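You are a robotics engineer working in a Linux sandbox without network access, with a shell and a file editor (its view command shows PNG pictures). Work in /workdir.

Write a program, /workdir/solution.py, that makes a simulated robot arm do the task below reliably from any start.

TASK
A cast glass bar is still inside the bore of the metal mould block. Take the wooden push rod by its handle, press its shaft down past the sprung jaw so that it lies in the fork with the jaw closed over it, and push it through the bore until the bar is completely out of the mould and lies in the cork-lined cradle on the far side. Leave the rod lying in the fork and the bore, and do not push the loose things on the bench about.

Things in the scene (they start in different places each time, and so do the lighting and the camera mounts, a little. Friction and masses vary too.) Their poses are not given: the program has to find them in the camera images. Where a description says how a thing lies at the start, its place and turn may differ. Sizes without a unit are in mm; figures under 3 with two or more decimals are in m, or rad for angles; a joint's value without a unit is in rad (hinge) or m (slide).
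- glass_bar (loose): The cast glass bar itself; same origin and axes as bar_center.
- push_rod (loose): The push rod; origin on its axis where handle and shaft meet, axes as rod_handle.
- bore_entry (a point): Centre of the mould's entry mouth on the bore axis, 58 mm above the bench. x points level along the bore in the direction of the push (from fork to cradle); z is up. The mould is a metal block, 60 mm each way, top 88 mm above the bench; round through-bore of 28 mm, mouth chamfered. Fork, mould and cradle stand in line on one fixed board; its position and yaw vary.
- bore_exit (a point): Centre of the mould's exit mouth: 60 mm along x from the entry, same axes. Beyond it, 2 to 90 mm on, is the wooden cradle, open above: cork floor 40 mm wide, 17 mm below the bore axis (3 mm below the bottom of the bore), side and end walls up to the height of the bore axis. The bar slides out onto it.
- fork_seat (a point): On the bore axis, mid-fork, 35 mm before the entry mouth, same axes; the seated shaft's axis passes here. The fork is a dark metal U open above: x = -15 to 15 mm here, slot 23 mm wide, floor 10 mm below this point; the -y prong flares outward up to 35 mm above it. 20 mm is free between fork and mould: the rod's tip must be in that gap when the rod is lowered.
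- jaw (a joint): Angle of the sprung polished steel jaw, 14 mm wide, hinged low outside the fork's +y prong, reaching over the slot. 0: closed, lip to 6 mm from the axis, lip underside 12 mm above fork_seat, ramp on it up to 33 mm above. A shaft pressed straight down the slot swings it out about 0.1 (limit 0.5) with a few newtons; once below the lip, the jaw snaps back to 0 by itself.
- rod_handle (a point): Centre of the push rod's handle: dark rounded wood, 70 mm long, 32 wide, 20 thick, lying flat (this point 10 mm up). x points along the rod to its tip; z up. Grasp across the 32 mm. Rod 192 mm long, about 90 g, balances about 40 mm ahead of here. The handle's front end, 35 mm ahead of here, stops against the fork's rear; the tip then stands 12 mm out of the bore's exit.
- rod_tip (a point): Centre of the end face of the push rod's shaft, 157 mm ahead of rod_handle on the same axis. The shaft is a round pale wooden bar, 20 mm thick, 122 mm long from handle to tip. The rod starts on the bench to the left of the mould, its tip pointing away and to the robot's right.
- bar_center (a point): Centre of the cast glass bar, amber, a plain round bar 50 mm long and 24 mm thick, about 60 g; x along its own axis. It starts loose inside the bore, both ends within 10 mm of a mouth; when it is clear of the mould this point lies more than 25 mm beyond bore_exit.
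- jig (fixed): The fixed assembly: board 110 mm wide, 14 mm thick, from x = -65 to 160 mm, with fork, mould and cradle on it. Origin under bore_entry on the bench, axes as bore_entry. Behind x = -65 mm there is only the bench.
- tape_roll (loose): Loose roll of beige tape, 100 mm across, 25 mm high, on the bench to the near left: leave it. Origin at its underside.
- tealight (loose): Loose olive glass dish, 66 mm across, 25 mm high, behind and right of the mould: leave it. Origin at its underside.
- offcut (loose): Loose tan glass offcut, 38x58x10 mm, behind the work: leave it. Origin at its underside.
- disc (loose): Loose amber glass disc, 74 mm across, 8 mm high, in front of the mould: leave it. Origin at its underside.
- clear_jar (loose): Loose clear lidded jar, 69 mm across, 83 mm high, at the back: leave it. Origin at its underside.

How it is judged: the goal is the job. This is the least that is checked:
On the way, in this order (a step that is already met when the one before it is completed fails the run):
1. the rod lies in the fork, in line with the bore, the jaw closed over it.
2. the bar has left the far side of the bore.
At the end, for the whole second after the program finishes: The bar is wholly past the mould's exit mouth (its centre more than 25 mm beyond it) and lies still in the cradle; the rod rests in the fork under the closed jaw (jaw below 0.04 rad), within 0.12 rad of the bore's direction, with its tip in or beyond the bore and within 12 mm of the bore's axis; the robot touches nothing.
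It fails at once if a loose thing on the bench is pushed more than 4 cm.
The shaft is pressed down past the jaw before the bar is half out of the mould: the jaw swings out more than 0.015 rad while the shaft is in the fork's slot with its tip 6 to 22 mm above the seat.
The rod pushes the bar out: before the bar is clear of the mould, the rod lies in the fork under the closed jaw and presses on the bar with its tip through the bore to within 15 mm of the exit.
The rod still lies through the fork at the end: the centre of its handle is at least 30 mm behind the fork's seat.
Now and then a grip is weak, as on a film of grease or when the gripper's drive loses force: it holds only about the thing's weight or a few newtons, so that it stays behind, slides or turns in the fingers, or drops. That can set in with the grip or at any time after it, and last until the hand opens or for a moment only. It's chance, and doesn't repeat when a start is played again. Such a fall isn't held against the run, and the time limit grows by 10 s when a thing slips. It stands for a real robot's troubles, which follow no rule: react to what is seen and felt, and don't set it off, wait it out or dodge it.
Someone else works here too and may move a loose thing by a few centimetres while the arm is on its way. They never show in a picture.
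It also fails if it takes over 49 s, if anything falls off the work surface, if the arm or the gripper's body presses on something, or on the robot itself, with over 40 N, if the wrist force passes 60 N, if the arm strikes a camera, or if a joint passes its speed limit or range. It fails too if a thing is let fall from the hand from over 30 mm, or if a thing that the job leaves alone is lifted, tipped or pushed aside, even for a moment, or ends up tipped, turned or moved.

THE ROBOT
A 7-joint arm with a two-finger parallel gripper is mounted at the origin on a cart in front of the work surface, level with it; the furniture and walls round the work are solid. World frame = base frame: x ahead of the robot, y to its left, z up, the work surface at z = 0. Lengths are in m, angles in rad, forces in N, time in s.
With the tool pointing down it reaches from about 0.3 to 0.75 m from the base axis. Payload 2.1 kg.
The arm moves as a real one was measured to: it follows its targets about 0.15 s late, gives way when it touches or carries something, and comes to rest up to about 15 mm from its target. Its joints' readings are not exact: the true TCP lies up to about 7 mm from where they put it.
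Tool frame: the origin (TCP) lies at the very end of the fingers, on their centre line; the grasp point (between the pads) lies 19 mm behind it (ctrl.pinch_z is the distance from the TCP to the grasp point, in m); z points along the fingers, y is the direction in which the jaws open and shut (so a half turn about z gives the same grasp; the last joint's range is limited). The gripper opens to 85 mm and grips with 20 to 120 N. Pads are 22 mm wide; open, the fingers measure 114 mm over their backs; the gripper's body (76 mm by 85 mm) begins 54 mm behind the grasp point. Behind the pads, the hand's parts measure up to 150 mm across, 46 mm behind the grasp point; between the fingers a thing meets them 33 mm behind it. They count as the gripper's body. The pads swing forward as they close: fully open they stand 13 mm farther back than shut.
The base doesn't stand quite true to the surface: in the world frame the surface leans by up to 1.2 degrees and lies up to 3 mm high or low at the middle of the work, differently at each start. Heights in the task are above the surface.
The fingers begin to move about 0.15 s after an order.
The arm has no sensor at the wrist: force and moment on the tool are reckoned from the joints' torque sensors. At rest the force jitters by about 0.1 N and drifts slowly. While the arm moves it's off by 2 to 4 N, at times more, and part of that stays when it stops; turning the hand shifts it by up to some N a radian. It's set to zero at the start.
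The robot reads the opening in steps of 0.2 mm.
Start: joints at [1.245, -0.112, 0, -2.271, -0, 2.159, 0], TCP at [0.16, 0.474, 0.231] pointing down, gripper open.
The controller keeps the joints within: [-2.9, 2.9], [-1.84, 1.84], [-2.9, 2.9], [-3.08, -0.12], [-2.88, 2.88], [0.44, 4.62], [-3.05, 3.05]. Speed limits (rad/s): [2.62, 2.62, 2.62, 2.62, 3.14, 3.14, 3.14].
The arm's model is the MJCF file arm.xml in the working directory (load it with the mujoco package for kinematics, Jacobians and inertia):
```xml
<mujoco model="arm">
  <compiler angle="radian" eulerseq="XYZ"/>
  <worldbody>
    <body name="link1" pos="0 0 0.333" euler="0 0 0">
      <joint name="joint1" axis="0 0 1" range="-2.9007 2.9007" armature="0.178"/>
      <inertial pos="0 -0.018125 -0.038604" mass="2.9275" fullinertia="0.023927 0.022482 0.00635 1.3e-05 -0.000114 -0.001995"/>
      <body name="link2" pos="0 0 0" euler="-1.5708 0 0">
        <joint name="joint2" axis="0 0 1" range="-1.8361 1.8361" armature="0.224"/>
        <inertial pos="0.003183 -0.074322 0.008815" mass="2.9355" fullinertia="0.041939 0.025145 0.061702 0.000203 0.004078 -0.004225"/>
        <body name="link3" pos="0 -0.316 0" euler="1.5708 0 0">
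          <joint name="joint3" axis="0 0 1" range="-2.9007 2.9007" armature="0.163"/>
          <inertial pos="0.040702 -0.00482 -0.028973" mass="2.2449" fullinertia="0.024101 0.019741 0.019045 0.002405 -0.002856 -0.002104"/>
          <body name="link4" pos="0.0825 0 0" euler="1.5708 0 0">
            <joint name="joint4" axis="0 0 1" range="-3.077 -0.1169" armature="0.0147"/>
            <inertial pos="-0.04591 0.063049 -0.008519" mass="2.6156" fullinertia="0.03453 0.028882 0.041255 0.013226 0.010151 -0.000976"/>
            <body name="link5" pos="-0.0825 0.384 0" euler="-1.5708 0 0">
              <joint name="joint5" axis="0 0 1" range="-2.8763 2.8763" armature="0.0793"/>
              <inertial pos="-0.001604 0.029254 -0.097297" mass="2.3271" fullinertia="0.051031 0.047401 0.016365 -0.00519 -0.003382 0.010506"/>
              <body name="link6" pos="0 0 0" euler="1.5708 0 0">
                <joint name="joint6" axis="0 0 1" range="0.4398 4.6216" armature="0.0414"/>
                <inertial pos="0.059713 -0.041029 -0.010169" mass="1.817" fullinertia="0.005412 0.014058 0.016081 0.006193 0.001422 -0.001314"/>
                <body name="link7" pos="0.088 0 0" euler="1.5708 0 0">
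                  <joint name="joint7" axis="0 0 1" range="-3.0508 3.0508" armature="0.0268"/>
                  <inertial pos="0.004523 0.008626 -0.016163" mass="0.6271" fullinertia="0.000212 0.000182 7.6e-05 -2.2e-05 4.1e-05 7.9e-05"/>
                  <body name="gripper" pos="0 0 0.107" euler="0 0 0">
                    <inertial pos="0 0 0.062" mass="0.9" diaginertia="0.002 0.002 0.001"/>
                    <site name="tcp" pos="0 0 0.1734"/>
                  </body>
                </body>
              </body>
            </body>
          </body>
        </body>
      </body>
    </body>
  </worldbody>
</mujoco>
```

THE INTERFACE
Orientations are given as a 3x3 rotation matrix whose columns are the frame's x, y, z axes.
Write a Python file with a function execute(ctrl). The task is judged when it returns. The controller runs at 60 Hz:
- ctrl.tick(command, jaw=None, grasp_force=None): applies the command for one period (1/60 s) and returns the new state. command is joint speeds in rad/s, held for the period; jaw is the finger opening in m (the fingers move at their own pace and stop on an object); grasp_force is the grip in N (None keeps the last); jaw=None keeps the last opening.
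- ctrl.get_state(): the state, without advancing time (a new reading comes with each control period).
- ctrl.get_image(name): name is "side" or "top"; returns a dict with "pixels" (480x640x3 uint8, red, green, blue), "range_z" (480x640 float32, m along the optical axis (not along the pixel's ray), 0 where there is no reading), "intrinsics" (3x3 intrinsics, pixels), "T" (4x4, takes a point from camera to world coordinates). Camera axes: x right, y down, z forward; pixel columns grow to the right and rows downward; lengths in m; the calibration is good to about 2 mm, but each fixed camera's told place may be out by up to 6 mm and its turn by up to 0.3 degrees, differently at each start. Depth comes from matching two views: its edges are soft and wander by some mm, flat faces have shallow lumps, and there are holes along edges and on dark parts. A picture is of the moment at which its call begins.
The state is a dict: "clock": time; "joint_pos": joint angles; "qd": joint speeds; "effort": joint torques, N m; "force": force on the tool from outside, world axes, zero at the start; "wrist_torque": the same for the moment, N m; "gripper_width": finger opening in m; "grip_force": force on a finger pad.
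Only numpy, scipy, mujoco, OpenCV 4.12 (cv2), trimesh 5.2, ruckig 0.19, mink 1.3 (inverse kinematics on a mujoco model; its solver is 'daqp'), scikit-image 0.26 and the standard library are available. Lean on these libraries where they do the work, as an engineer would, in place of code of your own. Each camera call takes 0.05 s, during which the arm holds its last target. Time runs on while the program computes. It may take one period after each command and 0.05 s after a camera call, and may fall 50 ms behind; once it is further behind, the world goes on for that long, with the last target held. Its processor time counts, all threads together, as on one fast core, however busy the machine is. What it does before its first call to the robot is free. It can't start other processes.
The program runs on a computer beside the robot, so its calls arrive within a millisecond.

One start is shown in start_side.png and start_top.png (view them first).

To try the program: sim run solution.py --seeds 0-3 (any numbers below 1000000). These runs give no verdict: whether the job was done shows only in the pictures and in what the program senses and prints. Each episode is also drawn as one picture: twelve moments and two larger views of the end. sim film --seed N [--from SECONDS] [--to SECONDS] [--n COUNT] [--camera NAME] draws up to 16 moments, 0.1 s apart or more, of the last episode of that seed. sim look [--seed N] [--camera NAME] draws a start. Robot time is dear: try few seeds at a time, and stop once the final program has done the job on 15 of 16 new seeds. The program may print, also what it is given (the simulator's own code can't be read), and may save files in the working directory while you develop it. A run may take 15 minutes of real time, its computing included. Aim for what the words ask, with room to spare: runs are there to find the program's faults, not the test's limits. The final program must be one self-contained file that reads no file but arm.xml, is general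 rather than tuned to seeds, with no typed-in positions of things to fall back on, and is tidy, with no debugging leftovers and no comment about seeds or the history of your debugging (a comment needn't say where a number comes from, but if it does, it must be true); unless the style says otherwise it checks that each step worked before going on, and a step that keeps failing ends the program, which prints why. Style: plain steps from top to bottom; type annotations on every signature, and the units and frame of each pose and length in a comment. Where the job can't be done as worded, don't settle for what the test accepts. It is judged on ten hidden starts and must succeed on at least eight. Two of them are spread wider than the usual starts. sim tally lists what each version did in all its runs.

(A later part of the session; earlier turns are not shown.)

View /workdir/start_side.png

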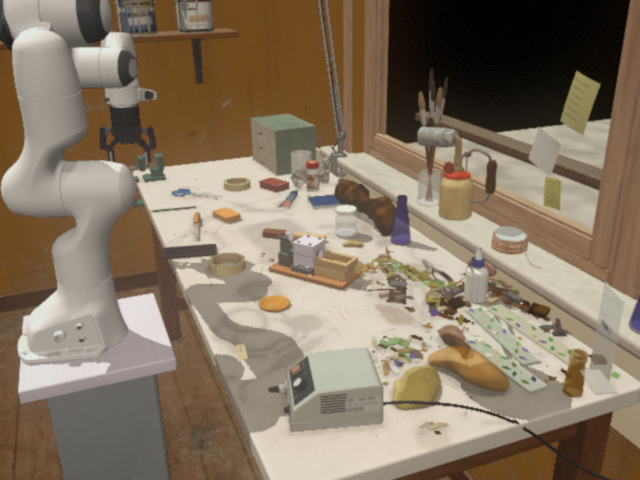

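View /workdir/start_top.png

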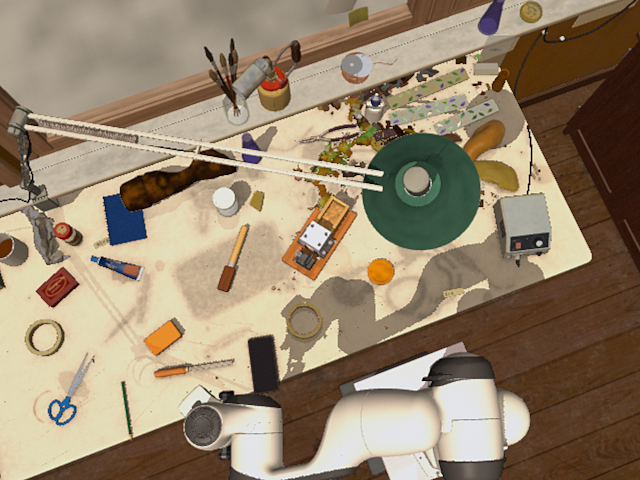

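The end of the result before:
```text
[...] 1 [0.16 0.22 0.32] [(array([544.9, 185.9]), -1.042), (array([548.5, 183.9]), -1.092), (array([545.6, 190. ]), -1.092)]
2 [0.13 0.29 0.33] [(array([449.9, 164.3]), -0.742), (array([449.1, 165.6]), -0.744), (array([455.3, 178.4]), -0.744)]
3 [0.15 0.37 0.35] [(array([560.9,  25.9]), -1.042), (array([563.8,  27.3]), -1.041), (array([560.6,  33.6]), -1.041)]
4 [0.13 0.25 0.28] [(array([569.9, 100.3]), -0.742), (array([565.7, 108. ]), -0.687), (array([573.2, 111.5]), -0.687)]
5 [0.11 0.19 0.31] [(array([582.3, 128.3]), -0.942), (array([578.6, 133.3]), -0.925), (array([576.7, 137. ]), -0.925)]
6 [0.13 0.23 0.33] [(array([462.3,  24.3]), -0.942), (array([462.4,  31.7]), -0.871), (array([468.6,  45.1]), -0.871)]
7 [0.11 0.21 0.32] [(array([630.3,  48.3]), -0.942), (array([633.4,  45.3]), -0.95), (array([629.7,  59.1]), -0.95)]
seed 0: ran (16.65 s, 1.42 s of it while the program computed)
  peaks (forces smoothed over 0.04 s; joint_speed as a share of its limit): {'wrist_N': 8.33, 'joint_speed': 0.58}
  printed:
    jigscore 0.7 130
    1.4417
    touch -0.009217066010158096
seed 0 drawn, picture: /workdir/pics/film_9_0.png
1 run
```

```bash
cd /workdir; python -c "import matplotlib" ; cat > pl.py <<'E'
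import pickle,sys,numpy as np,cv2
from scipy.spatial.transform import Rotation as Ro
d=pickle.load(open(sys.argv[1],'rb'));np.set_printoptions(precision=1,suppress=True,linewidth=200)
for i,l in enumerate(d['log']):
    if i%8==0:
        R=l['goal'][:3,:3]@np.diag([1,-1,-1])
        print(f"{l['clock']:.2f} {l['tag']:6}",'z%.1f'%(l['tcp'][2,3]*1e3),'e',R.T@(l['tcp']-l['goal'])[:3,3]*1e3,'r',R.T@Ro.from_matrix(l['tcp'][:3,:3]@l['goal'][:3,:3].T).as_rotvec()*1e3,'F',R.T@l['force'],'trim',l['trim']*1e3,'w%.1f %.0f'%(l['gripper_width']*1e3,l['grip_force']))
o=[np.vstack([p[1][0]['pixels'][130:370,130:400],p[1][1]['pixels'][80:320,130:400]]) for p in d['pics'][1:]]
cv2.imwrite('pics/a.png',cv2.resize(np.hstack(o),None,fx=1.25,fy=1.25)[...,::-1])
E
python pl.py p1.pkl
```

View /workdir/pics/a.png

```text
1.46 hover  z223.9 e [-0. -0. -0.] r [-0.  0. -0.] F [-0.2 -0.2 -0.3] trim [0. 0. 0. 0. 0. 0. 0.] w85.5 0
1.59 hover  z224.0 e [-0.3  1.1  0.7] r [-0.1 -0.   9.4] F [-0.2 -0.3  0.1] trim [0. 0. 0. 0. 0. 0. 0.] w85.5 0
1.73 hover  z223.9 e [-1.9  6.7  3.9] r [-0.4  0.  56. ] F [ 0.1  0.4 -0.2] trim [0. 0. 0. 0. 0. 0. 0.] w85.5 0
1.86 hover  z222.3 e [-7.3 14.2  9.6] r [ -1.2   3.3 130.3] F [-0.1  0.9 -0.2] trim [0. 0. 0. 0. 0. 0. 0.] w85.5 0
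1.99 hover  z216.6 e [-17.2  18.5  15.5] r [ -4.2  12.9 214.6] F [ 0.3  0.9 -1.2] trim [0. 0. 0. 0. 0. 0. 0.] w85.5 0
2.12 hover  z205.6 e [-27.6  18.1  20.2] r [ -8.4  15.1 298.2] F [-0.6  1.1 -2. ] trim [0. 0. 0. 0. 0. 0. 0.] w85.5 0
2.26 hover  z189.0 e [-38.   11.3  22.7] r [-12.7  12.  370.4] F [-0.5 -0.2 -0.5] trim [0. 0. 0. 0. 0. 0. 0.] w85.5 0
2.39 hover  z169.9 e [-44.2  -1.6  24.5] r [-15.9   6.3 422. ] F [ 0.9 -1.4 -1.1] trim [0. 0. 0. 0. 0. 0. 0.] w85.5 0
2.52 hover  z149.8 e [-42.9 -16.4  26.1] r [-17.2  -0.7 447.9] F [ 2.8 -1.9  0.8] trim [0. 0. 0. 0. 0. 0. 0.] w85.5 0
2.66 hover  z128.5 e [-34.4 -28.5  25.6] r [-17.3  -7.2 448.5] F [ 3.4 -2.3 -0.6] trim [0. 0. 0. 0. 0. 0. 0.] w85.5 0
2.79 hover  z107.3 e [-21.9 -34.4  22.8] r [-16.2 -12.9 416.5] F [ 5.8 -1.5  0.1] trim [0. 0. 0. 0. 0. 0. 0.] w85.5 0
2.92 hover  z88.1 e [ -9.7 -33.3  18.4] r [-14.4 -17.6 351.7] F [ 7.3 -0.7 -1.8] trim [0. 0. 0. 0. 0. 0. 0.] w85.5 0
3.06 hover  z72.2 e [ -0.5 -27.3  13.2] r [-12.6 -21.2 271.8] F [ 8.4  1.5 -1.7] trim [0. 0. 0. 0. 0. 0. 0.] w85.5 0
3.19 hover  z60.7 e [  5.  -18.9   7.9] r [-10.5 -23.5 185.6] F [ 8.6 -1.3 -0.6] trim [0. 0. 0. 0. 0. 0. 0.] w85.5 0
3.33 hover  z53.5 e [  7.3 -10.7   3.2] r [ -7.3 -24.1 106.3] F [ 8.2 -1.7 -1.1] trim [0. 0. 0. 0. 0. 0. 0.] w85.5 0
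3.46 hover  z50.4 e [ 7.6 -5.2  0.4] r [ -4.4 -23.5  51.2] F [ 6.8 -2.9  0.3] trim [0. 0. 0. 0. 0. 0. 0.] w85.5 0
3.59 hover  z50.3 e [ 6.3 -3.8  0.3] r [ -2.8 -22.2  29.3] F [ 6.5 -2.9 -0.9] trim [0. 0. 0. 0. 0. 0. 0.] w85.5 0
3.73 hover  z50.6 e [ 5.6 -3.7  0.6] r [ -2.2 -21.4  22.6] F [ 7.7 -3.1 -1.7] trim [0. 0. 0. 0. 0. 0. 0.] w85.5 0
3.86 hover  z50.7 e [ 5.6 -3.7  0.7] r [ -2.2 -21.2  20.4] F [ 8.1 -3.1 -1.4] trim [0. 0. 0. 0. 0. 0. 0.] w85.5 0
3.99 hover  z50.7 e [ 5.6 -3.6  0.7] r [ -2.2 -21.1  19.8] F [ 7.6 -3.  -1.4] trim [0. 0. 0. 0. 0. 0. 0.] w85.5 0
4.12 trim   z50.7 e [ 5.6 -3.6  0.7] r [ -2.2 -21.1  19.5] F [ 7.7 -3.1 -1.3] trim [-3.9  2.4  4.2  2.9  3.7  2.1  1.9] w85.5 0
4.26 trim   z50.9 e [ 4.9 -3.6  0.9] r [ -2.7 -18.4  15.9] F [ 8.7 -1.8 -1.5] trim [-10.    6.1  10.8   7.5   9.3   5.5   4.8] w85.5 0
4.39 trim   z51.5 e [ 3.3 -3.   1.5] r [ -3.3 -12.3  10. ] F [ 8.3 -3.3 -2.7] trim [-14.9   9.8  16.1  11.4  13.1   8.9   6.9] w85.5 0
4.53 trim   z51.3 e [ 1.9 -2.2  1.3] r [-4.4 -6.7  4.3] F [ 8.8 -2.7 -0.6] trim [-17.9  12.8  19.3  14.   15.1  12.3   8.1] w85.5 0
4.66 trim   z50.5 e [ 1.1 -1.5  0.5] r [-5.7 -3.2  0.4] F [ 8.5 -3.3 -1. ] trim [-18.9  14.4  20.5  14.8  15.7  15.8   8.7] w85.5 0
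4.79 trim   z49.8 e [ 0.5 -1.  -0.2] r [-6.5 -1.5 -1.6] F [ 8.3 -3.3 -1.1] trim [-18.6  14.6  20.4  14.2  15.6  19.2   8.7] w85.5 0
4.92 trim   z49.8 e [ 0.1 -0.6 -0.2] r [-5.8 -0.7 -2. ] F [ 8.2 -2.9 -1.4] trim [-17.8  14.   19.7  12.7  15.3  22.5   8.5] w85.5 0
5.16 down   z50.1 e [-0.4  0.2  0.1] r [-2.8  0.7 -1.9] F [ 8.5 -3.8 -1.2] trim [-16.9  13.2  18.8  11.   14.9  25.3   8.1] w85.5 0
5.29 down   z50.1 e [-0.5  0.3  2.3] r [-2.4  0.9 -1.9] F [ 8.7 -3.8 -0.6] trim [-16.   12.3  18.    9.2  14.5  27.1   7.7] w85.5 0
5.42 down   z48.9 e [-0.4  0.4  9.8] r [-2.3  0.9 -1.9] F [ 9.1 -3.5  0. ] trim [-15.2  11.9  17.1   7.5  14.1  29.    7.4] w85.5 0
5.56 down   z42.0 e [-0.2  0.1 16.3] r [-3.2  0.3 -2.1] F [ 8.1 -2.5  0.2] trim [-14.3  13.3  16.2   5.9  13.8  32.8   7. ] w85.5 0
5.69 down   z27.2 e [ 0.4 -0.6 14.1] r [-4.6 -0.6 -2.3] F [ 9.3 -2.9 -0.9] trim [-13.2  16.   15.3   4.8  13.7  38.1   6.4] w85.5 0
5.83 down   z9.7 e [ 0.9 -1.4  3.6] r [-4.1 -0.6 -2.5] F [ 7.4 -2.4 -1.7] trim [-12.1  17.1  14.4   4.8  13.7  40.9   5.8] w85.5 0
5.96 touch  z-1.0 e [ 0.8 -1.3 -5.6] r [-0.8  0.9 -2.5] F [ 9.6 -2.4 -1.7] trim [-11.   15.1  13.5   5.7  13.9  39.    5.2] w85.5 0
6.09 touch  z-1.2 e [-0.1  0.6 -2.4] r [ 3.5  2.9 -2.4] F [ 7.3 -1.6 -2.4] trim [-11.   15.1  13.5   5.7  13.9  39.    5.2] w85.5 0
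6.22 touch  z-0.6 e [-0.5  1.4  1.5] r [ 5.   3.6 -2.4] F [ 8.  -1.7 -1.7] trim [-11.   15.1  13.5   5.7  13.9  39.    5.2] w85.5 0
6.36 touch  z-2.8 e [-0.1  0.6  2.6] r [ 2.8  2.6 -2.4] F [ 7.7 -1.1 -0.8] trim [-11.   15.1  13.5   5.7  13.9  39.    5.2] w85.5 0
6.49 touch  z-6.7 e [ 0.2 -0.   2. ] r [ 1.9  2.2 -2.4] F [ 7.8 -2.   0.2] trim [-11.   15.1  13.5   5.7  13.9  39.    5.2] w85.5 0
6.72 up     z-9.2 e [0.1 0.1 1.5] r [ 3.1  2.7 -2.6] F [ 8.2 -4.5  5.2] trim [-11.   15.1  13.5   5.7  13.9  39.    5.2] w85.5 3
6.86 up     z-9.2 e [ 0.1  0.2 -2.7] r [ 3.2  2.7 -2.6] F [ 8.  -5.1  4.5] trim [-11.   15.1  13.5   5.7  13.9  39.    5.2] w85.5 3
6.99 up     z-8.9 e [ -0.    0.5 -10.3] r [ 3.8  3.  -2.6] F [ 6.9 -2.4 -1.2] trim [-11.   15.1  13.5   5.7  13.9  39.    5.2] w85.5 0
7.12 up     z-6.2 e [ -1.7   3.9 -11.9] r [10.1  5.9 -2.5] F [ 6.7 -2.8  0.3] trim [-11.   15.1  13.5   5.7  13.9  39.    5.2] w85.5 0
7.26 up     z-3.1 e [-3.3  7.2 -8.9] r [16.7  9.  -2.4] F [ 7.5 -1.1 -1.8] trim [-10.2   8.4  12.7   2.2  14.   31.6   4.7] w85.5 0
7.39 up     z-1.5 e [-3.6  8.  -7.2] r [19.1 10.1 -2.4] F [ 8.6 -1.6 -1.8] trim [-9.  -2.3 11.5 -4.1 14.2 19.2  3.8] w85.5 0
7.53 up     z1.0 e [-4.   8.9 -4.8] r [21.5 11.2 -2.4] F [ 8.6 -0.3 -1.4] trim [ -7.7 -11.8  10.2 -10.5  14.5   6.9   3. ] w85.5 0
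7.66 up     z3.3 e [-3.2  7.1 -2.5] r [15.9  8.7 -2.3] F [ 7.7  0.  -1.6] trim [ -6.5 -19.2   9.  -16.6  14.7  -3.3   2.2] w85.5 0
7.79 close  z5.1 e [-1.8  3.7 -0.7] r [ 7.9  5.1 -2.3] F [ 6.8 -0.2 -1.9] trim [ -6.3 -20.    8.8 -17.3  14.7  -4.3   2.1] w85.5 0
7.92 close  z6.1 e [-1.1  2.2  0.3] r [ 5.3  4.  -2.2] F [ 8.  -0.3 -1.2] trim [ -6.3 -20.    8.8 -17.3  14.7  -4.3   2.1] w73.2 0
8.06 close  z5.9 e [-0.9  1.7  0.1] r [ 4.5  3.6 -2.3] F [ 7.9 -0.2 -1. ] trim [ -6.3 -20.    8.8 -17.3  14.7  -4.3   2.1] w54.1 0
8.19 close  z5.7 e [-0.8  1.5 -0.1] r [ 4.3  3.5 -2.2] F [ 7.7 -0.1 -0.6] trim [ -6.3 -20.    8.8 -17.3  14.7  -4.3   2.1] w33.5 0
8.32 close  z8.3 e [-1.   1.8  2.5] r [ 5.2  4.1 -2.3] F [ 8.5 -2.5  0.2] trim [ -6.3 -20.    8.8 -17.3  14.7  -4.3   2.1] w29.7 101
8.46 close  z6.8 e [-0.2 -0.1  1. ] r [ 1.7  2.5 -2.3] F [ 8.1 -2.3 -0.9] trim [ -6.3 -20.    8.8 -17.3  14.7  -4.3   2.1] w29.7 101
8.59 close  z6.4 e [ 0.1 -0.6  0.6] r [ 0.8  2.  -2.3] F [ 7.9 -1.7 -1. ] trim [ -6.3 -20.    8.8 -17.3  14.7  -4.3   2.1] w29.7 101
8.72 close  z6.4 e [ 0.1 -0.6  0.6] r [ 0.8  2.1 -2.3] F [ 8.1 -1.7 -1.2] trim [ -6.3 -20.    8.8 -17.3  14.7  -4.3   2.1] w29.7 101
8.86 close  z6.4 e [ 0.1 -0.6  0.6] r [ 0.8  2.  -2.3] F [ 8.  -1.7 -1.1] trim [ -6.3 -20.    8.8 -17.3  14.7  -4.3   2.1] w29.7 101
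9.09 lift   z6.4 e [ 0.1 -0.6 -0.2] r [ 0.8  2.  -2.3] F [ 8.  -2.2 -1. ] trim [ -5.2 -18.8   7.7 -15.7  14.9  -5.2   1.4] w29.7 101
9.22 lift   z6.4 e [ 0.  -0.6 -6.1] r [ 0.8  2.1 -2.3] F [ 8.3 -2.4 -1.2] trim [ -3.9 -17.7   6.5 -13.9  15.   -6.5   0.6] w29.7 101
9.36 lift   z8.9 e [ -0.4   0.4 -16.8] r [ 3.7  3.3 -2.2] F [ 7.7 -0.2 -2.8] trim [ -2.7 -18.8   5.2 -12.6  15.1 -10.   -0.2] w29.7 101
9.49 lift   z20.5 e [ -1.2   1.8 -24.3] r [ 6.5  4.8 -2. ] F [ 8.6 -1.3 -4.2] trim [ -1.6 -23.7   4.  -12.5  15.1 -17.6  -0.9] w29.7 101
9.62 lift   z42.8 e [ -2.1   2.6 -23.7] r [ 6.7  5.4 -1.5] F [ 7.8 -1.2 -2.3] trim [ -0.6 -29.7   2.7 -13.7  14.9 -25.7  -1.5] w29.7 101
9.76 lift   z70.4 e [ -2.1   1.6 -16.2] r [ 4.3  4.8 -0.9] F [ 8.5 -2.1 -1.6] trim [  0.2 -32.7   1.4 -15.4  14.4 -30.   -1.9] w29.7 101
9.89 lift   z94.6 e [-1.4 -1.  -6.8] r [-0.1  3.4 -0.2] F [ 9.  -3.9  0.4] trim [  0.8 -30.8   0.2 -16.   13.6 -29.1  -2.1] w29.7 101
10.03 lift   z109.6 e [-0.6 -3.5  0.5] r [-3.9  1.9  0.2] F [ 7.4 -3.7 -2.3] trim [  1.3 -25.1  -1.1 -14.6  12.7 -24.5  -2.2] w29.7 101
10.16 lift   z114.0 e [-0.1 -4.6  3.2] r [-6.2  0.9  0.2] F [ 6.8 -0.7 -0.3] trim [  1.6 -18.6  -2.3 -11.6  11.6 -19.4  -2.2] w29.7 101
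10.29 lift   z113.7 e [ 0.5 -4.7  3. ] r [-6.9  0.2 -0.6] F [ 8.  -1.  -1.5] trim [  2.  -13.3  -3.4  -7.6  10.6 -15.7  -2.2] w29.7 101
10.43 lift   z113.7 e [ 1.2 -4.4  3. ] r [-6.7 -0.2 -1.6] F [ 7.7 -1.1 -1. ] trim [  2.3  -8.1  -4.1  -3.5   9.5 -12.2  -2.2] w29.7 101
10.56 lift   z113.4 e [ 1.6 -4.3  2.7] r [-7.  -0.6 -2.2] F [ 7.1 -1.5 -0.9] trim [ 2.6 -3.1 -4.4  0.6  8.4 -8.8 -2.3] w29.7 101
10.79 carry  z111.8 e [ 1.7 -4.8  1. ] r [-9.5 -1.7 -3.7] F [ 7.7 -1.9 -0.3] trim [ 2.9  1.2 -4.7  4.8  7.3 -5.3 -2.3] w29.7 101
10.93 carry  z111.4 e [ 0.2 -4.5  0.6] r [-10.   -2.  -16.1] F [ 7.2 -2.  -0.3] trim [ 3.2  4.9 -4.9  8.8  6.2 -1.8 -2.5] w29.7 101
11.06 carry  z111.3 e [-3.1 -3.   0.5] r [-10.   -2.1 -45.3] F [ 7.7 -2.2 -0.4] trim [ 3.1  7.9 -5.  11.9  5.1  2.1 -5.7] w29.7 101
11.19 carry  z111.4 e [-6.9  0.5  0.6] r [ -9.5  -3.  -75.1] F [ 6.9 -3.7 -2.3] trim [  1.7   8.8  -4.3  11.8   4.    7.2 -14.7] w29.7 101
11.32 carry  z110.8 e [-9.5  5.9 -0. ] r [ -10.7   -3.8 -100.2] F [ 7.1 -4.6 -2.8] trim [ -1.2   6.   -2.3   5.6   3.   14.6 -27.5] w29.7 101
11.46 carry  z107.2 e [-9.8 10.8 -3.5] r [ -15.8   -4.1 -118.1] F [ 7.8 -2.6 -2. ] trim [ -4.4  -2.4   0.3  -7.7   2.1  25.  -42. ] w29.7 101
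11.59 carry  z103.5 e [-8.4 14.6 -7.3] r [ -16.2   -2.4 -126.4] F [ 5.9 -2.7 -0.8] trim [ -6.8 -17.    3.1 -26.2   1.3  35.6 -56.2] w29.7 101
11.72 carry  z104.3 e [-6.8 14.8 -6.4] r [ -12.8   -0.7 -124.2] F [ 7.2 -2.6 -2. ] trim [ -8.8 -33.2   5.8 -44.7   0.6  43.9 -68.4] w29.7 100
11.86 carry  z108.6 e [-5.8 12.  -2.1] r [  -7.6   -0.  -111.9] F [ 5.7 -3.4 -3.1] trim [-10.8 -44.5   8.5 -57.8   0.   50.  -77.8] w30.5 51
11.99 carry  z112.0 e [-5.5  7.5  1.2] r [ -3.2  -0.5 -91.1] F [ 5.8 -4.1 -2.2] trim [-13.  -47.8  11.2 -62.9  -0.4  53.9 -83.1] w29.4 103
12.12 carry  z112.6 e [-5.2  3.6  1.8] r [  0.3  -1.7 -64.2] F [ 5.9 -3.9 -1.8] trim [-15.2 -44.6  13.9 -60.2  -0.7  54.9 -83.8] w29.4 103
12.26 carry  z111.6 e [-4.2  1.1  0.8] r [  2.5  -3.2 -34.3] F [ 2.8 -3.5 -1.5] trim [-17.4 -38.7  16.6 -52.8  -0.9  52.5 -79.6] w29.4 103
12.39 carry  z110.6 e [-2.6 -0.2 -0.2] r [ 3.6 -4.2 -5.3] F [ 3.8 -4.6 -1.3] trim [-19.5 -33.2  19.3 -44.3  -1.1  47.8 -71. ] w29.4 103
12.53 carry  z110.5 e [-1.2 -0.6 -0.3] r [ 4.  -3.9 18.8] F [ 5.6 -3.  -1.8] trim [-21.1 -29.2  21.5 -37.3  -1.1  42.7 -59. ] w29.4 103
12.66 carry  z110.6 e [-0.6 -0.7 -0.2] r [ 4.7 -3.4 32.3] F [ 5.5 -2.4 -1.3] trim [-21.8 -26.5  22.4 -32.4  -1.2  38.1 -45.3] w29.4 103
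12.79 carry  z110.6 e [-0.8 -0.6 -0.2] r [ 5.  -3.  33.7] F [ 5.3 -1.8 -1.7] trim [-21.7 -24.3  22.2 -28.3  -1.2  33.9 -31.7] w29.4 103
12.93 carry  z110.6 e [-0.7 -0.6 -0.2] r [ 5.  -2.9 33.6] F [ 5.5 -2.3 -1.6] trim [-21.1 -22.2  21.4 -24.3  -1.2  29.7 -18.4] w29.4 103
13.06 carry  z110.6 e [-0.3 -1.  -0.2] r [ 5.  -2.9 31.7] F [ 6.1 -2.5 -1.4] trim [-20.4 -20.1  20.6 -20.3  -1.3  25.5  -5.1] w29.4 103
13.19 carry  z110.6 e [-0.1 -1.  -0.1] r [ 5.1 -2.9 23.3] F [ 5.5 -2.5 -1. ] trim [-19.2 -18.   19.8 -16.2  -1.3  21.2   6.7] w29.4 103
13.32 carry  z111.0 e [ 0.1 -0.6  0.2] r [ 5.8 -3.4 12.9] F [ 4.4 -4.8 -1.4] trim [-18.1 -15.9  19.  -12.4  -1.3  17.   14.6] w29.4 103
13.56 turn   z111.7 e [0.4 0.1 0.9] r [ 7.2 -4.2  4.6] F [ 2.9 -3.9 -1.3] trim [-16.9 -13.8  18.2  -9.1  -1.3  12.8  17.5] w29.4 103
13.69 turn   z111.7 e [0.4 0.2 0.9] r [ 7.4 -4.  45. ] F [ 3.9 -3.7 -1.1] trim [-15.8 -11.7  17.2  -6.1  -1.4   8.6  17.9] w29.4 103
13.82 turn   z111.7 e [0.4 0.2 0.9] r [  7.7  -3.4 124.6] F [ 4.8 -3.  -1.9] trim [-14.6  -9.6  16.3  -3.1  -1.4   4.4  21.3] w29.4 103
13.96 turn   z111.7 e [0.4 0.3 0.9] r [  8.1  -2.4 196.2] F [ 3.3 -3.8 -0.7] trim [-13.5  -7.5  15.4  -0.2  -1.4   0.1  35.2] w29.4 103
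14.09 turn   z111.8 e [0.2 0.4 1. ] r [  8.5  -1.1 216. ] F [ 6.  -3.  -1.5] trim [-12.3  -5.5  14.4   2.7  -1.5  -4.1  59.8] w29.4 103
14.22 turn   z111.8 e [-0.1  0.5  1. ] r [  8.6   0.3 167.4] F [ 5.5 -2.6 -0.8] trim [-11.1  -3.4  13.3   5.6  -1.5  -8.3  86.3] w29.4 103
14.36 turn   z111.7 e [-0.2  0.4  1. ] r [ 8.4  1.4 68.6] F [ 7.5 -2.2 -1.8] trim [-10.   -1.3  12.1   8.5  -1.5 -12.5 102.8] w29.4 103
14.49 turn   z111.7 e [-0.3  0.2  0.9] r [  7.5   1.7 -27.2] F [ 8.1 -2.7 -1.4] trim [ -8.8   0.8  10.9  11.4  -1.5 -16.7 100.8] w29.4 103
14.62 turn   z111.8 e [-0.2 -0.3  1. ] r [  5.1   1.5 -66.4] F [ 8.4 -3.9 -2.5] trim [ -7.7   2.9   9.6  14.2  -1.6 -20.   80.6] w29.4 103
14.76 turn   z112.0 e [-0.2 -0.6  1.2] r [  2.9   1.3 -69.1] F [ 8.  -3.3 -3.1] trim [ -6.5   5.    8.4  16.5  -1.6 -21.9  53.1] w29.4 103
14.89 turn   z112.0 e [-0.2 -0.9  1.3] r [  1.3   1.  -65.7] F [ 8.2 -2.9 -2.2] trim [ -5.4   7.1   7.2  18.4  -1.6 -22.6  25.6] w29.4 103
15.03 turn   z111.8 e [-0.2 -0.8  1. ] r [  0.5   0.9 -47.5] F [ 7.4 -3.  -2.1] trim [ -4.2   9.    5.9  19.9  -1.7 -22.6   2.2] w29.4 103
15.16 turn   z111.2 e [-0.2 -0.5  0.4] r [ -0.2   0.8 -25.8] F [ 7.8 -4.6 -1.6] trim [ -3.   10.3   4.7  20.8  -1.7 -22.4 -13. ] w29.4 103
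Traceback (most recent call last):
  File "<string>", line 1, in <module>
    import matplotlib
ModuleNotFoundError: No module named 'matplotlib'
```

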